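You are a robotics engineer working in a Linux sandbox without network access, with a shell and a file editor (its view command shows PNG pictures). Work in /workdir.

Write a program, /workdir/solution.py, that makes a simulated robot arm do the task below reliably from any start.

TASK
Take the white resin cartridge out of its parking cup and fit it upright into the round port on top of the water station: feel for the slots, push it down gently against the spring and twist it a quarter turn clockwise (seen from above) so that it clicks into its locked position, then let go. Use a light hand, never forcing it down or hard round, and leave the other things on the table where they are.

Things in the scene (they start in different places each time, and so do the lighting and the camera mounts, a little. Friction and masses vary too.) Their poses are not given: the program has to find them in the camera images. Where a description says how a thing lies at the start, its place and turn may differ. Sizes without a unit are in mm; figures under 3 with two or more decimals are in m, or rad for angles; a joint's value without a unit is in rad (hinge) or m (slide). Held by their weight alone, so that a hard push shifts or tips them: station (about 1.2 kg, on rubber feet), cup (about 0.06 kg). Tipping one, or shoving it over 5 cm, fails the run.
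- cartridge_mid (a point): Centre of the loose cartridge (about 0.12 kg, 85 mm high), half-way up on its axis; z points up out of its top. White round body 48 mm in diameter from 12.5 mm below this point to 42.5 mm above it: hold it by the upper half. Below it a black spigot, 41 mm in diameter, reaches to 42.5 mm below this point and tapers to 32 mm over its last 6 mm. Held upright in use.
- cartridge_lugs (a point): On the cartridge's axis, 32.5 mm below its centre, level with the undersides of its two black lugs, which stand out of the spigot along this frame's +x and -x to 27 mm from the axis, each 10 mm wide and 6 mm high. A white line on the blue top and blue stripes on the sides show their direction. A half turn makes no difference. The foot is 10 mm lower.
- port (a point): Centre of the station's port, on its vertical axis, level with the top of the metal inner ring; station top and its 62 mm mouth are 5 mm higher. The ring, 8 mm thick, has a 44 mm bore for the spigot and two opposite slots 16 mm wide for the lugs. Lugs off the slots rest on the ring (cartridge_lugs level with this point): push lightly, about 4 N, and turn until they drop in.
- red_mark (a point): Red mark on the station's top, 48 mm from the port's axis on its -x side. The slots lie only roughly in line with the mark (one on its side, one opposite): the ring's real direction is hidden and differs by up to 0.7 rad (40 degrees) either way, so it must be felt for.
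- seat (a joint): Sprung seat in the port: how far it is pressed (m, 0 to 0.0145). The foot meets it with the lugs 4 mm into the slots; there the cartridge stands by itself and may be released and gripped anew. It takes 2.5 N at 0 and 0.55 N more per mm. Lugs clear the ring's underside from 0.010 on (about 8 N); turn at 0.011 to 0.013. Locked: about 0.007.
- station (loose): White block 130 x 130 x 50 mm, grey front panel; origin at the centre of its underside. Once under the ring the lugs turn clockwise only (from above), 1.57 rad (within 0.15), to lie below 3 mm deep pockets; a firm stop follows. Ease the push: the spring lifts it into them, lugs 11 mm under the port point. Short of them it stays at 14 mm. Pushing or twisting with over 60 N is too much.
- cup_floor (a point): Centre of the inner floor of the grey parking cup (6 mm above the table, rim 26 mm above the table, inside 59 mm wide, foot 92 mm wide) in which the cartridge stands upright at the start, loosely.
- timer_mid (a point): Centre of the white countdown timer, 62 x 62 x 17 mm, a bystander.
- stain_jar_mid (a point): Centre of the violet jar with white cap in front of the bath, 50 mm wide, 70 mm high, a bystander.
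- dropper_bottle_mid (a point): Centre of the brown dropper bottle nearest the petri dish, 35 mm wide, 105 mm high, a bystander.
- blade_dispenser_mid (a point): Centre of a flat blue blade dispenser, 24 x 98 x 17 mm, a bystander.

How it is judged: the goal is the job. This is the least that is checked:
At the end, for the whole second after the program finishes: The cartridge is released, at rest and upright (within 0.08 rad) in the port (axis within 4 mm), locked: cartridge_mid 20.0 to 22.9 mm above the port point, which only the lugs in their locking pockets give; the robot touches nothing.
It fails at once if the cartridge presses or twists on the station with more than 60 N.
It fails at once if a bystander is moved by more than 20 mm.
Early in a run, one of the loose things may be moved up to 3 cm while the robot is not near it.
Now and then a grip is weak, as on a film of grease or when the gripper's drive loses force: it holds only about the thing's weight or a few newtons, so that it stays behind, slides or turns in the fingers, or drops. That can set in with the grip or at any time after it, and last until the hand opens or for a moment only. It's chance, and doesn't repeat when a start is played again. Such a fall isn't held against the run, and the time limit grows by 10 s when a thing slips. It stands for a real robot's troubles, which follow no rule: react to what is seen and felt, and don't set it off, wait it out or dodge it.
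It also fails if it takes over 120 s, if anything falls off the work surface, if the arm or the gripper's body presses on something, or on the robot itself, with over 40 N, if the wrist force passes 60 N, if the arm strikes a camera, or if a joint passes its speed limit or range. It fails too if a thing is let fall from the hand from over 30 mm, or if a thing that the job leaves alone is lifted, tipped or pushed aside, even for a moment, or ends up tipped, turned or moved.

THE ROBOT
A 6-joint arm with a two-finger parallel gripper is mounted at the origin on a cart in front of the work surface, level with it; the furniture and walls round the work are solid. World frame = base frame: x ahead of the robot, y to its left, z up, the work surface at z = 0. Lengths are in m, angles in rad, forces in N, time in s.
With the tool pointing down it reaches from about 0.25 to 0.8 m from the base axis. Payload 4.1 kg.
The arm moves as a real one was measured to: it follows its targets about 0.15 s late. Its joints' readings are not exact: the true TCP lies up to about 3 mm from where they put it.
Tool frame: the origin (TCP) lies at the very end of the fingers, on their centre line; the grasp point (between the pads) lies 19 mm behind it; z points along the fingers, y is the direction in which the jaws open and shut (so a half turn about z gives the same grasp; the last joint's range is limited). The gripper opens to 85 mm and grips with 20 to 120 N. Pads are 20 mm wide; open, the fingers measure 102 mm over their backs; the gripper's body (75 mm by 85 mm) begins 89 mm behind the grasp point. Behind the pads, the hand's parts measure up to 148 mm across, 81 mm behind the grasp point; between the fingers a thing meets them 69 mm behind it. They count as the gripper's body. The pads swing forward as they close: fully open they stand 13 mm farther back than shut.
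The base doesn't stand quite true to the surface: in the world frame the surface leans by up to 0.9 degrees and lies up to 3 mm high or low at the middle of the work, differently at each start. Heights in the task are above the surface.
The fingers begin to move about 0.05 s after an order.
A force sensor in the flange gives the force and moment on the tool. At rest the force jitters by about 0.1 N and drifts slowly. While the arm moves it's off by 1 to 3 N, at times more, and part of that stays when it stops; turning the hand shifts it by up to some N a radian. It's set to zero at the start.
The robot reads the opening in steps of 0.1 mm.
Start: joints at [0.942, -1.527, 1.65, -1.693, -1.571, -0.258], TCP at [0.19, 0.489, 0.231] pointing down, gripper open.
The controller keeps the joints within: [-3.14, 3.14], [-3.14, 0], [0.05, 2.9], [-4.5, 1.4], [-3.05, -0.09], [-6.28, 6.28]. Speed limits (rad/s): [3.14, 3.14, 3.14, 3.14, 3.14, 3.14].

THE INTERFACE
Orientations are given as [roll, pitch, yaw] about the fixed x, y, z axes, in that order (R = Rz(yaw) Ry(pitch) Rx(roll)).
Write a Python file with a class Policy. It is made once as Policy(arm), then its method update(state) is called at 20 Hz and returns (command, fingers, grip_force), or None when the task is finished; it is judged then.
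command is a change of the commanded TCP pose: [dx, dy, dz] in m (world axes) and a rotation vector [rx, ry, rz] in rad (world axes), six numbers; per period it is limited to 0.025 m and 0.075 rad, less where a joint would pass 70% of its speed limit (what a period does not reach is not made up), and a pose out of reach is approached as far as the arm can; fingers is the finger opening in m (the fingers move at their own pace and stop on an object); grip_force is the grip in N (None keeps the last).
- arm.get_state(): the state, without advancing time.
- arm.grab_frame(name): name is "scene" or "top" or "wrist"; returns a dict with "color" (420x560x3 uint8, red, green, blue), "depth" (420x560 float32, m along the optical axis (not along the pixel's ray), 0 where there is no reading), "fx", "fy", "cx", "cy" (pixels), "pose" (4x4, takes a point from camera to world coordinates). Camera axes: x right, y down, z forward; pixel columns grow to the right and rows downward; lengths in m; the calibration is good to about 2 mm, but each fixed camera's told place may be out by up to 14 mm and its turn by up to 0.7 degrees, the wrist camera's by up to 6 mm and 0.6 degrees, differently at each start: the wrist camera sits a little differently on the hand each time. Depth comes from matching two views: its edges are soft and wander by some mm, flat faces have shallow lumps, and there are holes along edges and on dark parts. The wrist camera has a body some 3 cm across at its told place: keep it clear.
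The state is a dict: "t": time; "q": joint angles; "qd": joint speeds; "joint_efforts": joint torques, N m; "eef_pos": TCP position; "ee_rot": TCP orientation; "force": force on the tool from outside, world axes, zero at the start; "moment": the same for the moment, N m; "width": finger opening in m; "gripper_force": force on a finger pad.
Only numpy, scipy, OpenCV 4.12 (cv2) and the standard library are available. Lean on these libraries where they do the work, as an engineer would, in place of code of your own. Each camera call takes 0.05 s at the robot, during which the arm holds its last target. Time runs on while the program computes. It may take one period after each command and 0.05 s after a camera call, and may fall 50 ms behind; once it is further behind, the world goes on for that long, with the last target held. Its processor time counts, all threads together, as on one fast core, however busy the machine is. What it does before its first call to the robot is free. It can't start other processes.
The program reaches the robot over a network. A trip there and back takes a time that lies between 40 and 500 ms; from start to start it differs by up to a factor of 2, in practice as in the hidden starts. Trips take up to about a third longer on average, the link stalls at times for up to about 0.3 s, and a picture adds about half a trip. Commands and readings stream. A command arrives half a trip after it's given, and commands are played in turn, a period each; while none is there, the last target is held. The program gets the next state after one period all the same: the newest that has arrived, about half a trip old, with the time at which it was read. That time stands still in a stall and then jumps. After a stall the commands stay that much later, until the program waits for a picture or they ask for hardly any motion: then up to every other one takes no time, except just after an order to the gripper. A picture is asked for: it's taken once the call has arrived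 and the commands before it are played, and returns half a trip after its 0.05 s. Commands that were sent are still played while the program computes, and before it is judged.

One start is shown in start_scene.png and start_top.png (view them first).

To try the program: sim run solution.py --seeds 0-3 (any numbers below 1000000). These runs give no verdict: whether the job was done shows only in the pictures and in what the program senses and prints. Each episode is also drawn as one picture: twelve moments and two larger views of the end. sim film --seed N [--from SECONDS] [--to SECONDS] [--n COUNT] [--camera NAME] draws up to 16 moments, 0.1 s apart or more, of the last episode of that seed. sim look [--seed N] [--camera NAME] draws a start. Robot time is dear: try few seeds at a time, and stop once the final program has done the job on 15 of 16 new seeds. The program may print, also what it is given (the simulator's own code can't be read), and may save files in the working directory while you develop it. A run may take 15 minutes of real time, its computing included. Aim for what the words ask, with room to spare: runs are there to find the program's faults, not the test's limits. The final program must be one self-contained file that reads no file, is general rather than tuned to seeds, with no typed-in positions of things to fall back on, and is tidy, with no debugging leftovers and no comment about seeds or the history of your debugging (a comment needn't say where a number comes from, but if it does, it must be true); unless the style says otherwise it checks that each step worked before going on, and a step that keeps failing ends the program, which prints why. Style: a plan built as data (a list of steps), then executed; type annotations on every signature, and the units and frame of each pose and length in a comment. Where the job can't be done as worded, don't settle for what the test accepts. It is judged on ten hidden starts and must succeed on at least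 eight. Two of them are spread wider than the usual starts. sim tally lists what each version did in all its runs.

View /workdir/start_scene.png

View /workdir/start_top.png

```bash
cd /workdir; ls -la; sim --help; sim run --help; sim look --help; sim film --help; nproc; python3 -V
```

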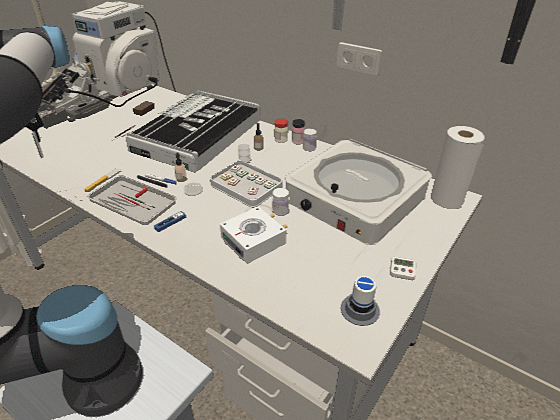

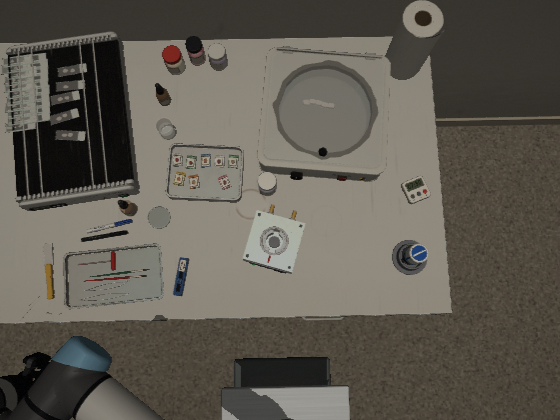

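```text
total 720
drwxr-xr-x  3 agent agent   4096 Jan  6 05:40 .
drwxr-xr-x 23 root  root    4096 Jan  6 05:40 ..
drwxr-xr-x  2 agent agent   4096 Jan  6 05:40 pics
-rw-r--r--  1 agent agent 420633 Jan  1  1970 start_scene.png
-rw-r--r--  1 agent agent 299627 Jan  1  1970 start_top.png
usage: sim [-h] {run,look,film,tally} ...

positional arguments:
  {run,look,film,tally}

options:
  -h, --help            show this help message and exit
usage: sim run [-h] [--seeds SEEDS] [--film] program

positional arguments:
  program

options:
  -h, --help     show this help message and exit
  --seeds SEEDS
  --film
usage: sim look [-h] [--seed SEED] [--camera CAMERA]

options:
  -h, --help       show this help message and exit
  --seed SEED
  --camera CAMERA
usage: sim film [-h] [--seed SEED] [--from START] [--to STOP] [--n N]
                [--camera CAMERA]

options:
  -h, --help       show this help message and exit
  --seed SEED
  --from START
  --to STOP
  --n N
  --camera CAMERA
4
Python 3.13.15
```

```bash
cd /workdir; mkdir -p dev data; cat > dev/grab.py <<'E'
import numpy as np, pickle, time, os
class Policy:
    def __init__(s, arm):
        s.arm=arm; s.n=0
    def update(s, st):
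        print({k:np.round(v,4) for k,v in st.items()})
        out={}
        for n in ("top","scene","wrist"):
            f=s.arm.grab_frame(n); out[n]=f
            print(n,f['fx'],f['fy'],f['cx'],f['cy'],'\n',np.round(f['pose'],4), s.arm.get_state()['t'])
        out['st']=st
        i=len(os.listdir('/workdir/data'))
        pickle.dump(out,open(f'/workdir/data/g{i}_{os.getpid()}.pkl','wb'))
        return None
E
sim run dev/grab.py --seeds 0-5; ls data pics; sim tally
```

```text
seed 0: ran (2.34 s)
  peaks (forces smoothed over 0.04 s; joint_speed as a share of its limit): {'wrist_N': 0.02, 'joint_speed': 0.0}
  printed:
    {'t': np.float64(0.0), 'q': array([ 0.9419, -1.5271,  1.6496, -1.6932, -1.5708, -0.2581]), 'qd': array([ 0.0005, -0.0001, -0.0005, -0.0014, -0.0005, -0.0001]), 'joint_efforts': array([ 4.70000e-03, -2.51191e+01, -2.29185e+01, -2.54820e+00,
           -1.10000e-02,  1.71000e-02]), 'eef_pos': array([0.1902, 0.4893, 0.2312]), 'ee_rot': array([-3.1416e+00,  1.0000e-04,  1.2000e+00]), 'force': array([0., 0., 0.]), 'moment': array([-0.    , -0.0006,  0.0004]), 'gripper_force': np.float64(0.0), 'width': np.float64(0.0854)}
    top 519.734677446066 519.734677446066 277.3518274479039 211.49314127071128 
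     [[-0.0031 -0.984   0.1779  0.3473]
     [-1.      0.0042  0.006   0.013 ]
     [-0.0066 -0.1779 -0.984   1.3616]
     [ 0.      0.      0.      1.    ]] 0.2417
    scene 445.93509457247677 445.93509457247677 273.15851096997864 208.53781839558155 
     [[ 0.5895 -0.5209  0.6175 -0.216 ]
     [-0.8068 -0.3422  0.4816 -0.6089]
     [-0.0395 -0.782  -0.622   0.8388]
     [ 0.      0.      0.      1.    ]] 0.5917
    wrist 322.0668053877526 322.0668053877526 287.2794477055427 215.0152298196929 
     [[ 9.327e-01 -3.487e-01 -9.250e-02  2.269e-01]
     [-3.608e-01 -9.017e-01 -2.381e-01  5.580e-01]
     [-4.000e-04  2.555e-01 -9.668e-01  4.196e-01]
     [ 0.000e+00  0.000e+00  0.000e+00  1.000e+00]] 0.9167
seed 1: ran (2.74 s)
  peaks (forces smoothed over 0.04 s; joint_speed as a share of its limit): {'wrist_N': 0.03, 'joint_speed': 0.0}
  printed:
    {'t': np.float64(0.0), 'q': array([ 0.9419, -1.5271,  1.6496, -1.6932, -1.5708, -0.2581]), 'qd': array([-0.0003,  0.0002, -0.0012,  0.0001,  0.0001,  0.0009]), 'joint_efforts': array([ -0.3344, -24.5794, -22.9581,  -2.5663,   0.0288,   0.04  ]), 'eef_pos': array([0.1902, 0.4893, 0.2312]), 'ee_rot': array([-3.1416e+00,  1.0000e-04,  1.2000e+00]), 'force': array([0., 0., 0.]), 'moment': array([0.007 , 0.0046, 0.0026]), 'gripper_force': np.float64(0.0), 'width': np.float64(0.0854)}
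    top 519.734677446066 519.734677446066 277.3518274479039 211.49314127071128 
     [[-1.8800e-02 -9.8960e-01  1.4240e-01  3.5360e-01]
     [-9.9980e-01  1.8700e-02 -2.3000e-03  1.7800e-02]
     [-4.0000e-04 -1.4240e-01 -9.8980e-01  1.3506e+00]
     [ 0.0000e+00  0.0000e+00  0.0000e+00  1.0000e+00]] 0.35
    scene 445.93509457247677 445.93509457247677 273.15851096997864 208.53781839558155 
     [[ 0.6033 -0.5053  0.6171 -0.1861]
     [-0.7974 -0.3701  0.4766 -0.5805]
     [-0.0125 -0.7796 -0.6262  0.8458]
     [ 0.      0.      0.      1.    ]] 0.7833
    wrist 322.0668053877526 322.0668053877526 287.2794477055427 215.0152298196929 
     [[ 9.327e-01 -3.487e-01 -9.250e-02  2.269e-01]
     [-3.608e-01 -9.017e-01 -2.381e-01  5.580e-01]
     [-4.000e-04  2.555e-01 -9.668e-01  4.196e-01]
     [ 0.000e+00  0.000e+00  0.000e+00  1.000e+00]] 1.2333
seed 2: ran (2.74 s)
  peaks (forces smoothed over 0.04 s; joint_speed as a share of its limit): {'wrist_N': 0.02, 'joint_speed': 0.0}
  printed:
    {'t': np.float64(0.0), 'q': array([ 0.9419, -1.5271,  1.6496, -1.6932, -1.5708, -0.2581]), 'qd': array([-0.0003, -0.0006,  0.0012,  0.0004,  0.0007, -0.0004]), 'joint_efforts': array([ 8.95000e-02, -2.53508e+01, -2.29039e+01, -2.54320e+00,
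           -5.10000e-03, -3.09000e-02]), 'eef_pos': array([0.1902, 0.4893, 0.2312]), 'ee_rot': array([-3.1416e+00,  1.0000e-04,  1.2000e+00]), 'force': array([0., 0., 0.]), 'moment': array([-0.0001,  0.001 ,  0.0008]), 'gripper_force': np.float64(0.0), 'width': np.float64(0.0854)}
    top 519.734677446066 519.734677446066 277.3518274479039 211.49314127071128 
     [[-0.0302 -0.9832  0.1802  0.3265]
     [-0.9993  0.0334  0.0148 -0.009 ]
     [-0.0205 -0.1796 -0.9835  1.3844]
     [ 0.      0.      0.      1.    ]] 0.3083
    scene 445.93509457247677 445.93509457247677 273.15851096997864 208.53781839558155 
     [[ 0.6054 -0.4964  0.6221 -0.2256]
     [-0.7959 -0.368   0.4808 -0.6045]
     [-0.0097 -0.7862 -0.6179  0.8327]
     [ 0.      0.      0.      1.    ]] 0.8167
    wrist 322.0668053877526 322.0668053877526 287.2794477055427 215.0152298196929 
     [[ 9.327e-01 -3.487e-01 -9.250e-02  2.269e-01]
     [-3.608e-01 -9.017e-01 -2.381e-01  5.580e-01]
     [-4.000e-04  2.555e-01 -9.668e-01  4.196e-01]
     [ 0.000e+00  0.000e+00  0.000e+00  1.000e+00]] 1.2917
seed 3: ran (2.67 s)
  peaks (forces smoothed over 0.04 s; joint_speed as a share of its limit): {'wrist_N': 0.03, 'joint_speed': 0.0}
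  printed:
    {'t': np.float64(0.0), 'q': array([ 0.9419, -1.5271,  1.6496, -1.6932, -1.5708, -0.2581]), 'qd': array([-0.0006,  0.0003,  0.0002,  0.0009, -0.0006, -0.0008]), 'joint_efforts': array([ 4.27000e-01, -2.55085e+01, -2.29030e+01, -2.49070e+00,
            3.76000e-02, -6.20000e-03]), 'eef_pos': array([0.1902, 0.4893, 0.2312]), 'ee_rot': array([-3.1415e+00,  1.0000e-04,  1.2000e+00]), 'force': array([0., 0., 0.]), 'moment': array([-0.0055,  0.0009,  0.0042]), 'gripper_force': np.float64(0.0), 'width': np.float64(0.0854)}
    top 519.734677446066 519.734677446066 277.3518274479039 211.49314127071128 
     [[-1.2000e-02 -9.8430e-01  1.7620e-01  3.2390e-01]
     [-9.9990e-01  1.2600e-02  2.6000e-03 -5.0000e-04]
     [-4.8000e-03 -1.7620e-01 -9.8430e-01  1.3731e+00]
     [ 0.0000e+00  0.0000e+00  0.0000e+00  1.0000e+00]] 0.325
    scene 445.93509457247677 445.93509457247677 273.15851096997864 208.53781839558155 
     [[ 0.6319 -0.4588  0.6246 -0.2237]
     [-0.7744 -0.4053  0.4858 -0.5859]
     [ 0.0303 -0.7907 -0.6114  0.8299]
     [ 0.      0.      0.      1.    ]] 0.7333
    wrist 322.0668053877526 322.0668053877526 287.2794477055427 215.0152298196929 
     [[ 9.327e-01 -3.487e-01 -9.250e-02  2.269e-01]
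     [-3.608e-01 -9.017e-01 -2.381e-01  5.580e-01]
     [-4.000e-04  2.555e-01 -9.668e-01  4.196e-01]
     [ 0.000e+00  0.000e+00  0.000e+00  1.000e+00]] 1.2417
seed 4: ran (2.43 s)
  peaks (forces smoothed over 0.04 s; joint_speed as a share of its limit): {'wrist_N': 0.02, 'joint_speed': 0.0}
  printed:
    {'t': np.float64(0.0), 'q': array([ 0.9419, -1.5271,  1.6496, -1.6932, -1.5708, -0.2581]), 'qd': array([-0.0002,  0.0003, -0.0003, -0.0007, -0.0004,  0.0001]), 'joint_efforts': array([-2.40300e-01, -2.46784e+01, -2.29880e+01, -2.55540e+00,
           -4.62000e-02, -2.35000e-02]), 'eef_pos': array([0.1902, 0.4893, 0.2312]), 'ee_rot': array([-3.1416e+00,  1.0000e-04,  1.2000e+00]), 'force': array([0., 0., 0.]), 'moment': array([ 0.001 , -0.0018,  0.0085]), 'gripper_force': np.float64(0.0), 'width': np.float64(0.0854)}
    top 519.734677446066 519.734677446066 277.3518274479039 211.49314127071128 
     [[-0.0377 -0.9845  0.1714  0.3525]
     [-0.9993  0.0363 -0.0115  0.0173]
     [ 0.0051 -0.1717 -0.9851  1.346 ]
     [ 0.      0.      0.      1.    ]] 0.2833
    scene 445.93509457247677 445.93509457247677 273.15851096997864 208.53781839558155 
     [[ 0.6014 -0.5204  0.6062 -0.1979]
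     [-0.7989 -0.3902  0.4577 -0.5716]
     [-0.0016 -0.7596 -0.6504  0.8761]
     [ 0.      0.      0.      1.    ]] 0.6917
    wrist 322.0668053877526 322.0668053877526 287.2794477055427 215.0152298196929 
     [[ 9.327e-01 -3.487e-01 -9.250e-02  2.269e-01]
     [-3.608e-01 -9.017e-01 -2.381e-01  5.580e-01]
     [-4.000e-04  2.555e-01 -9.668e-01  4.196e-01]
     [ 0.000e+00  0.000e+00  0.000e+00  1.000e+00]] 1.0333
seed 5: ran (2.71 s)
  peaks (forces smoothed over 0.04 s; joint_speed as a share of its limit): {'wrist_N': 0.02, 'joint_speed': 0.0}
  printed:
    {'t': np.float64(0.0), 'q': array([ 0.9419, -1.5271,  1.6496, -1.6932, -1.5708, -0.2581]), 'qd': array([ 0.0004,  0.0012, -0.0004, -0.0011,  0.0004, -0.    ]), 'joint_efforts': array([-6.70000e-03, -2.54735e+01, -2.29568e+01, -2.50600e+00,
           -6.16000e-02,  2.00000e-02]), 'eef_pos': array([0.1902, 0.4893, 0.2312]), 'ee_rot': array([-3.1416e+00,  1.0000e-04,  1.2000e+00]), 'force': array([0., 0., 0.]), 'moment': array([-0.0082, -0.0029, -0.0007]), 'gripper_force': np.float64(0.0), 'width': np.float64(0.0854)}
    top 519.734677446066 519.734677446066 277.3518274479039 211.49314127071128 
     [[-0.025  -0.9821  0.1869  0.318 ]
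     [-0.9996  0.0269  0.0073 -0.0052]
     [-0.0122 -0.1866 -0.9824  1.3726]
     [ 0.      0.      0.      1.    ]] 0.45
    scene 445.93509457247677 445.93509457247677 273.15851096997864 208.53781839558155 
     [[ 0.5912 -0.4979  0.6345 -0.2052]
     [-0.8063 -0.345   0.4805 -0.5799]
     [-0.0203 -0.7957 -0.6054  0.8308]
     [ 0.      0.      0.      1.    ]] 0.8917
    wrist 322.0668053877526 322.0668053877526 287.2794477055427 215.0152298196929 
     [[ 9.327e-01 -3.487e-01 -9.250e-02  2.269e-01]
     [-3.608e-01 -9.017e-01 -2.381e-01  5.580e-01]
     [-4.000e-04  2.555e-01 -9.668e-01  4.196e-01]
     [ 0.000e+00  0.000e+00  0.000e+00  1.000e+00]] 1.275
6 run
data:
g0_865.pkl
g1_864.pkl
g2_868.pkl
g3_863.pkl
g4_899.pkl
g5_902.pkl

pics:
version 1, dev/grab.py: 6 runs, on seeds 0-5; peak wrist force 0 N, highest fall 0 mm, largest shift of a thing to be left alone 0 mm
The program as it stands hasn't run.
```

```bash
cd /workdir; cat > dev/v.py <<'E'
import pickle,glob,cv2,numpy as np
fs=sorted(glob.glob('data/g*.pkl'))
D=[pickle.load(open(f,'rb')) for f in fs]
for n in ('top','scene'):
    im=np.vstack([np.hstack([d[n]['color'] for d in D[i:i+3]]) for i in (0,3)])
    cv2.imwrite(f'dev/{n}.png',im[...,::-1])
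def cloud(f):
    v,u=np.mgrid[:420,:560]; z=f['depth']
    P=np.stack([(u-f['cx'])/f['fx']*z,(v-f['cy'])/f['fy']*z,z],-1)
    return P@f['pose'][:3,:3].T+f['pose'][:3,3]
ims=[]
for d in D:
    P=cloud(d['top']); h=np.clip((P[...,2]+.02)/.14*255,0,255).astype('u1'); c=cv2.applyColorMap(h,cv2.COLORMAP_TURBO); c[d['top']['depth']==0]=0; ims.append(c)
cv2.imwrite('dev/h.png',np.vstack([np.hstack(ims[:3]),np.hstack(ims[3:6])]))
cv2.imwrite('dev/w.png',D[0]['wrist']['color'][...,::-1])
E
python3 dev/v.py
```

View /workdir/dev/top.png

View /workdir/dev/h.png

View /workdir/dev/scene.png

View /workdir/dev/w.png

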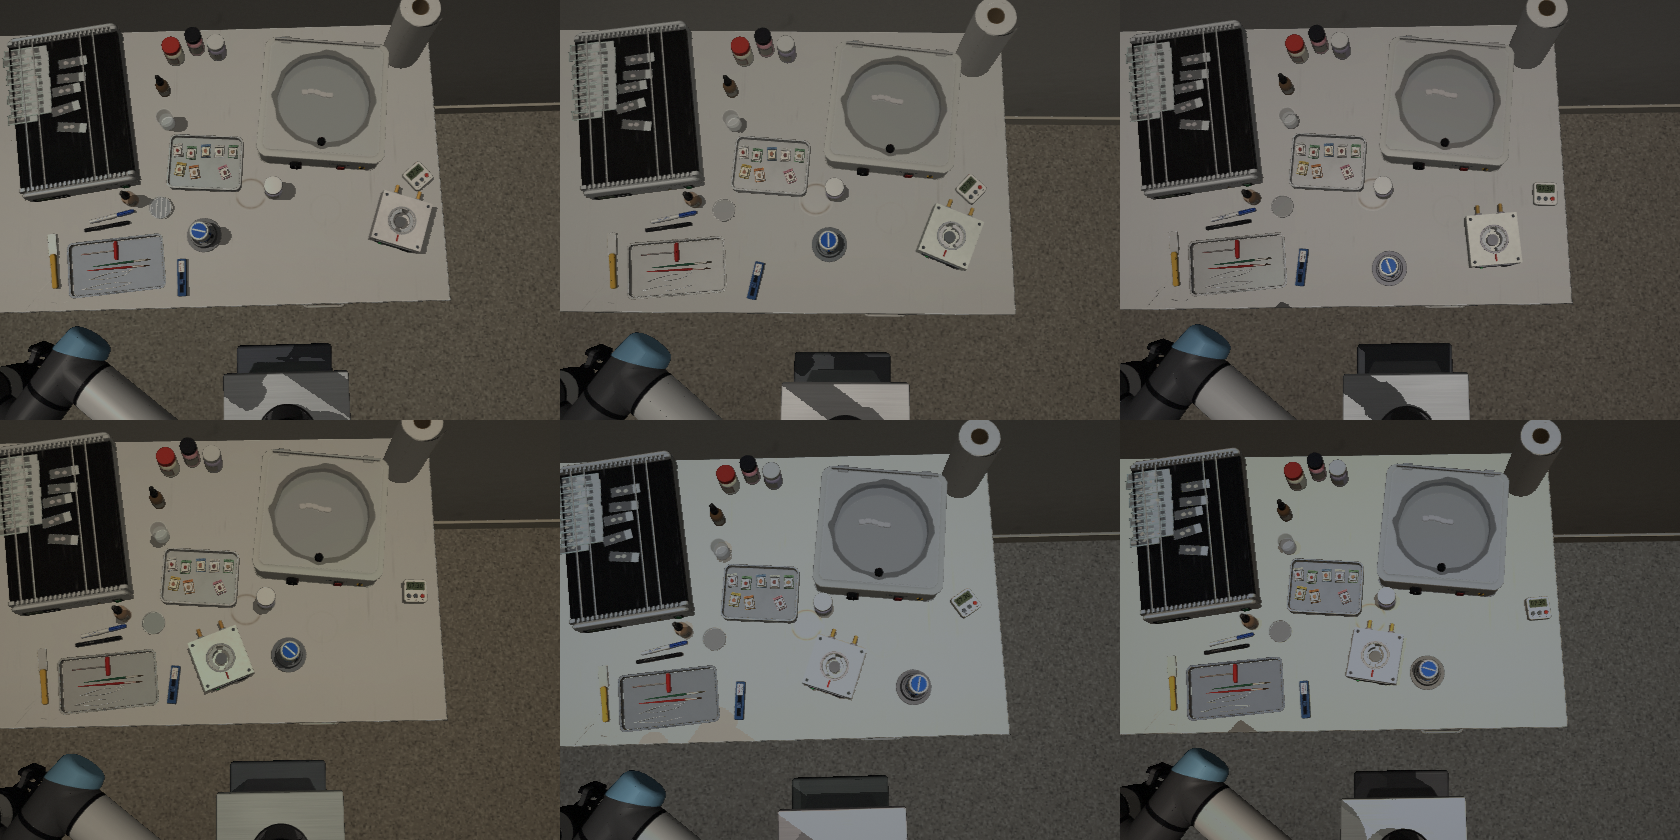

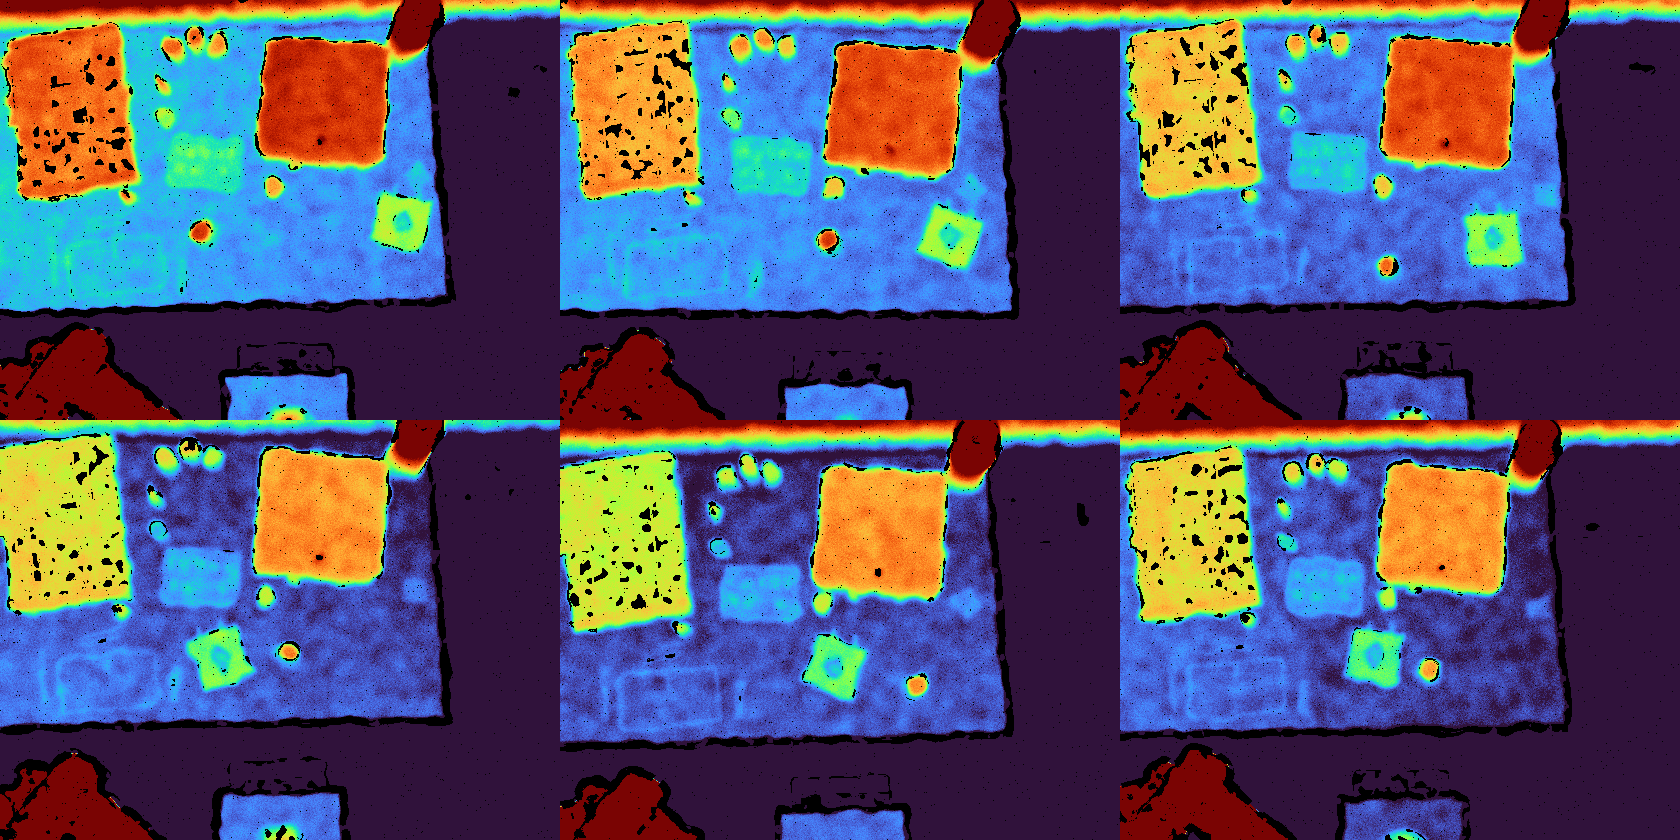

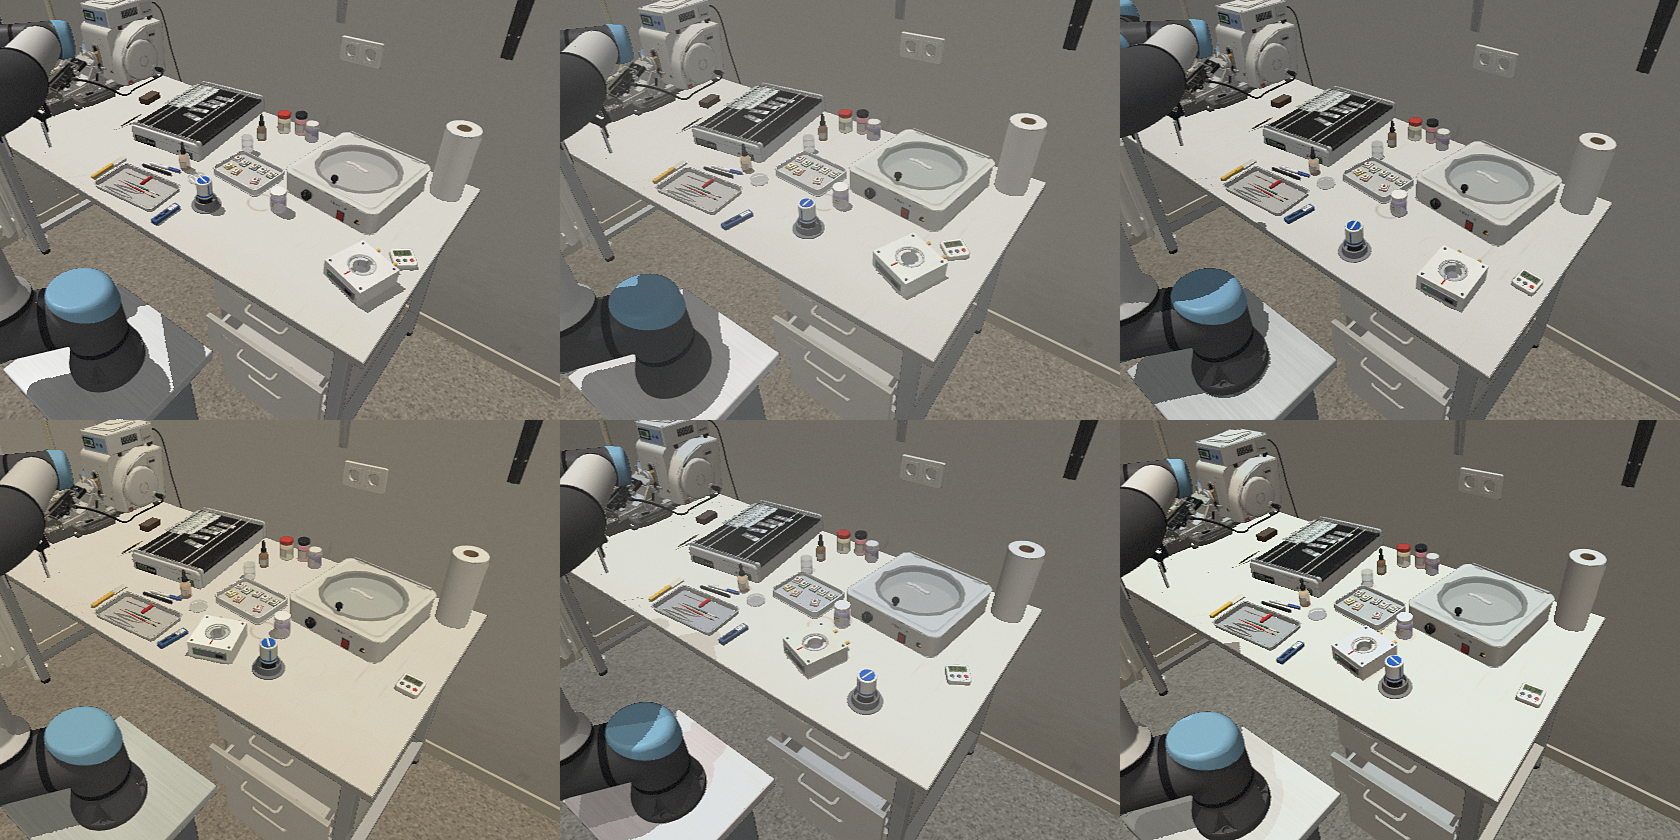

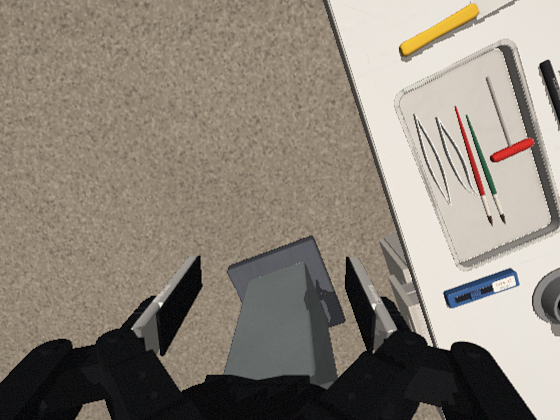

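```bash
cd /workdir; cat > dev/coarse.py <<'E'
import numpy as np, cv2
from scipy.spatial.transform import Rotation as Rot
def cloud(f):
    v,u=np.mgrid[:420,:560]; z=f['depth']
    P=np.stack([(u-f['cx'])/f['fx']*z,(v-f['cy'])/f['fy']*z,z],-1)
    return P@f['pose'][:3,:3].T+f['pose'][:3,3]
def plane(p,z0,tols):
    c=np.array([0,0,z0]);A=np.c_[p[:,:2],np.ones(len(p))]
    for t in tols:
        m=abs(A@c-p[:,2])<t; c=np.linalg.lstsq(A[m],p[m,2],rcond=None)[0]
    return c
def coarse(f):
    P=cloud(f); ok=(f['depth']>0)
    reach=ok&(P[...,0]>.2)&(np.hypot(P[...,0],P[...,1])<.85)
    c=plane(P[reach][::7],0,(.04,.02,.01,.006,.005))
    h=P[...,2]-(P[...,0]*c[0]+P[...,1]*c[1]+c[2])
    hsv=cv2.cvtColor(f['color'],cv2.COLOR_RGB2HSV)
    blue=(abs(hsv[...,0].astype(int)-110)<12)&(hsv[...,1]>130)&reach&(h>.06)&(h<.12)
    cart=np.median(P[blue],0)
    px=(f['pose'][2,3]-.05)/f['fx']
    r=np.hypot(*np.mgrid[-45:46,-45:46])*px
    lev=(reach&(abs(h-.05)<.01)).astype('f4')
    k=((r>.038)&(r<.06)).astype('f4');k/=k.sum()
    k2=((r>.095)&(r<.11)).astype('f4');k2/=k2.sum()
    k3=(r<.02).astype('f4');k3/=k3.sum()
    s=cv2.filter2D(lev,-1,k-k2-.5*k3); s[~ok]=0
    v,u=np.unravel_index(s.argmax(),s.shape)
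    return cart,P[v,u],s.max(),blue.sum(),c
E
cat > dev/t1.py <<'E'
import sys;sys.path.insert(0,'dev')
from coarse import *
import pickle,glob
for f in sorted(glob.glob('data/g*.pkl')): print([np.round(x,3) for x in coarse(pickle.load(open(f,'rb'))['top'])])
E
python3 dev/t1.py
cat dev/coarse.py > dev/ex1.py; cat >> dev/ex1.py <<'E'
import pickle,os
class Policy:
    def __init__(s,arm):
        s.arm=arm; st=arm.get_state(); s.st=st
        s.p=np.array(st['eef_pos']); s.R=Rot.from_euler('xyz',st['ee_rot']); s.yaw=st['ee_rot'][2]; s.w=.085; s.g=40
        s.gen=s.run(); s.log=[]; s.fr={}
    def to(s,p,yaw):
        R=Rot.from_euler('xyz',[np.pi,0,yaw]); c=np.r_[p-s.p,(R*s.R.inv()).as_rotvec()]; s.p=np.array(p);s.R=R;s.yaw=yaw
        return c
    def move(s,p,yaw,v=.25,w=1.):
        p0,y0=s.p.copy(),s.yaw; p=np.array(p)
        n=int(max(np.linalg.norm(p-p0)/v,abs(yaw-y0)/w,.3)*1.57*20*.85)+1
        for i in range(1,n+1):
            a=.5-.5*np.cos(np.pi*i/n); yield s.to(p0+a*(p-p0),y0+a*(yaw-y0))
        yield from s.wait(.8)
    def wait(s,T):
        for i in range(int(T*20)): yield np.zeros(6)
    def pic(s,n):
        s.fr[n]=s.arm.grab_frame('wrist'); s.fr[n]['st']=s.st
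        print(n,s.st['t'],np.round((s.st['eef_pos']-s.p)*1e3,2),np.round(s.st['force'],2),np.round(s.st['moment'],3),s.st['width'],s.st['gripper_force'])
    def run(s):
        cart,port,*_=coarse(s.arm.grab_frame('top'))
        yield from s.move([*port[:2],.2],1.2)
        for i,y in enumerate((1.57,0,-1.57)):
            yield from s.move([port[0]-.04*np.cos(y),port[1]-.04*np.sin(y),.14],y); s.pic(f's{i}')
        e=[]
        for i,y in enumerate((-1.57,0,1.57)):
            yield from s.move([*cart[:2],.14],y); s.pic(f'c{i}')
            f=s.fr[f'c{i}'];P=cloud(f);hsv=cv2.cvtColor(f['color'],cv2.COLOR_RGB2HSV)
            b=(abs(hsv[...,0].astype(int)-110)<12)&(hsv[...,1]>130)&(abs(P[...,2]-.09)<.012)&(f['depth']>0)
            e.append(np.r_[P[b].mean(0)[:2],np.median(P[b][:,2])]);print(e[-1])
        c=(e[0]+e[2])/2
        yield from s.move([*c[:2],c[2]-.04],1.57,v=.1); s.pic('g0')
        s.w=0; yield from s.wait(1.5); s.pic('g1')
        yield from s.move([*c[:2],.14],1.57,v=.1); s.pic('g2')
        yield from s.move([port[0],port[1]-.04,.14],1.57); s.pic('g3')
        yield from s.move([port[0],port[1],.11],1.57); s.pic('g4')
        pickle.dump((s.fr,s.log),open(f'/workdir/data/e{os.getpid()}.pkl','wb'))
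    def update(s,st):
        s.st=st; s.log.append((st,s.p.copy(),s.yaw))
        c=next(s.gen,None)
        return None if c is None else (c,s.w,s.g)
E
sim run dev/ex1.py --seeds 0-1; ls data pics
```

```text
[array([0.519, 0.209, 0.101]), array([ 0.533, -0.315,  0.03 ]), np.float32(0.976), np.int64(119), array([0.011, 0.017, 0.003])]
[array([0.507, 0.043, 0.097]), array([ 0.52 , -0.271,  0.033]), np.float32(0.981), np.int64(134), array([0.001, 0.011, 0.003])]
[array([0.42 , 0.032, 0.087]), array([ 0.489, -0.245,  0.026]), np.float32(0.99), np.int64(96), array([ 0.012, -0.001, -0.008])]
[array([ 0.487, -0.013,  0.081]), array([0.479, 0.163, 0.024]), np.float32(0.918), np.int64(111), array([-0.013,  0.009, -0.   ])]
[array([ 0.437, -0.19 ,  0.081]), array([0.494, 0.014, 0.018]), np.float32(0.958), np.int64(146), array([-0.009,  0.001, -0.003])]
[array([ 0.468, -0.07 ,  0.078]), array([0.512, 0.068, 0.019]), np.float32(0.952), np.int64(136), array([ 0.004,  0.014, -0.012])]
seed 0: ran (35.65 s)
  peaks (forces smoothed over 0.04 s; joint_speed as a share of its limit): {'wrist_N': 8.93, 'joint_speed': 0.39}
  printed:
    s0 6.8083 [-0.    0.01  0.02] [-2.57  0.3   0.25] [ 0.017  0.103 -0.   ] 0.08501900000000001 0.0
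    s1 10.0417 [0.   0.01 0.  ] [ 5.37 -6.    0.2 ] [-0.213 -0.179 -0.067] 0.08501900000000001 0.0
    s2 13.3083 [0.01 0.02 0.01] [ -0.12 -13.62   0.02] [-0.47   0.014 -0.129] 0.08501900000000001 0.0
    c0 15.9917 [-0.    0.01  0.01] [  0.14 -13.52  -0.08] [-0.462  0.002 -0.122] 0.08501900000000001 0.0
    [0.49764695 0.04685996 0.09660895]
    c1 19.2167 [0.   0.01 0.  ] [ 5.58 -5.67 -0.24] [-0.211 -0.187 -0.065] 0.08501900000000001 0.0
    [0.49597656 0.04360727 0.0967353 ]
    c2 22.45 [ 0.    0.01 -0.  ] [-2.6  -0.15  0.05] [-0.002  0.097 -0.002] 0.08501900000000001 0.0
    [0.4992921  0.04159508 0.09674848]
    g0 24.7917 [-0.    0.02  0.01] [-2.76 -0.01  0.65] [0.005 0.109 0.009] 0.08501900000000001 0.0
    g1 26.6083 [ 0.38 -0.06  0.46] [-2.86 -0.09  7.12] [0.017 0.299 0.004] 0.04598100000000001 40.85867546746158
    g2 29.1667 [-0.07  0.02 -0.1 ] [-2.65  0.28 -1.75] [0.007 0.082 0.005] 0.04598100000000001 41.059052787168184
    g3 32.2083 [-0.05  0.09 -0.13] [-2.39  0.63 -1.01] [ 0.02   0.097 -0.009] 0.04598100000000001 41.05770881273202
    g4 33.8417 [-0.06  0.06 -0.12] [-2.52 -0.24 -1.28] [-0.002  0.102  0.011] 0.04598100000000001 41.06260696033132
seed 1: ran (34.04 s)
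  peaks (forces smoothed over 0.04 s; joint_speed as a share of its limit): {'wrist_N': 10.73, 'joint_speed': 0.39}
  printed:
    s0 4.7833 [-0.    0.01  0.02] [1.23 1.84 0.17] [ 0.015 -0.008 -0.002] 0.08501900000000001 0.0
    s1 8.225 [ 0.   -0.01  0.01] [-4.76 -0.75  0.45] [-0.012  0.031 -0.024] 0.08501900000000001 0.0
    s2 11.675 [-0.01 -0.01  0.  ] [-6.37  5.56  0.15] [ 0.02   0.036 -0.135] 0.08501900000000001 0.0
    c0 14.1667 [ 0.    0.07 -0.01] [-6.3   6.53  0.23] [ 0.028  0.044 -0.14 ] 0.08501900000000001 0.0
    [ 0.50371473 -0.02867405  0.09519734]
    c1 17.6833 [ 0. -0. -0.] [-5.15  0.37 -0.25] [ 0.001  0.032 -0.014] 0.08501900000000001 0.0
    [ 0.49783308 -0.02557658  0.09506212]
    c2 21.0333 [ 0.   -0.01  0.01] [0.92 1.65 0.02] [ 0.003 -0.001 -0.019] 0.08501900000000001 0.0
    [ 0.49469391 -0.03150992  0.09505691]
    g0 23.6167 [0.   0.   0.02] [1.31 1.43 0.7 ] [ 0.01  -0.001 -0.004] 0.08501900000000001 0.0
    g1 25.6667 [ 0.37 -0.14  0.51] [0.59 1.54 8.41] [ 0.068  0.412 -0.007] 0.04598100000000001 40.31071307882384
    g2 28.2083 [-0.07  0.01 -0.11] [ 1.66  1.6  -1.42] [-0.003  0.005 -0.013] 0.04585 41.0391099117237
    g3 30.3417 [-0.06 -0.04 -0.09] [ 1.16  1.44 -1.23] [ 0.004 -0.012 -0.006] 0.04585 41.031342921257874
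    g4 32.0667 [-0.08 -0.05 -0.07] [ 1.26  1.16 -0.71] [-0.     0.002 -0.009] 0.04585 41.04014736444924
seed 0 drawn, picture: /workdir/pics/film_8_0.png
seed 1 drawn, picture: /workdir/pics/film_8_1.png
2 run
data:
e990.pkl
e991.pkl
g0_865.pkl
g1_864.pkl
g2_868.pkl
g3_863.pkl
g4_899.pkl
g5_902.pkl

pics:
film_8_0.png
film_8_1.png
```

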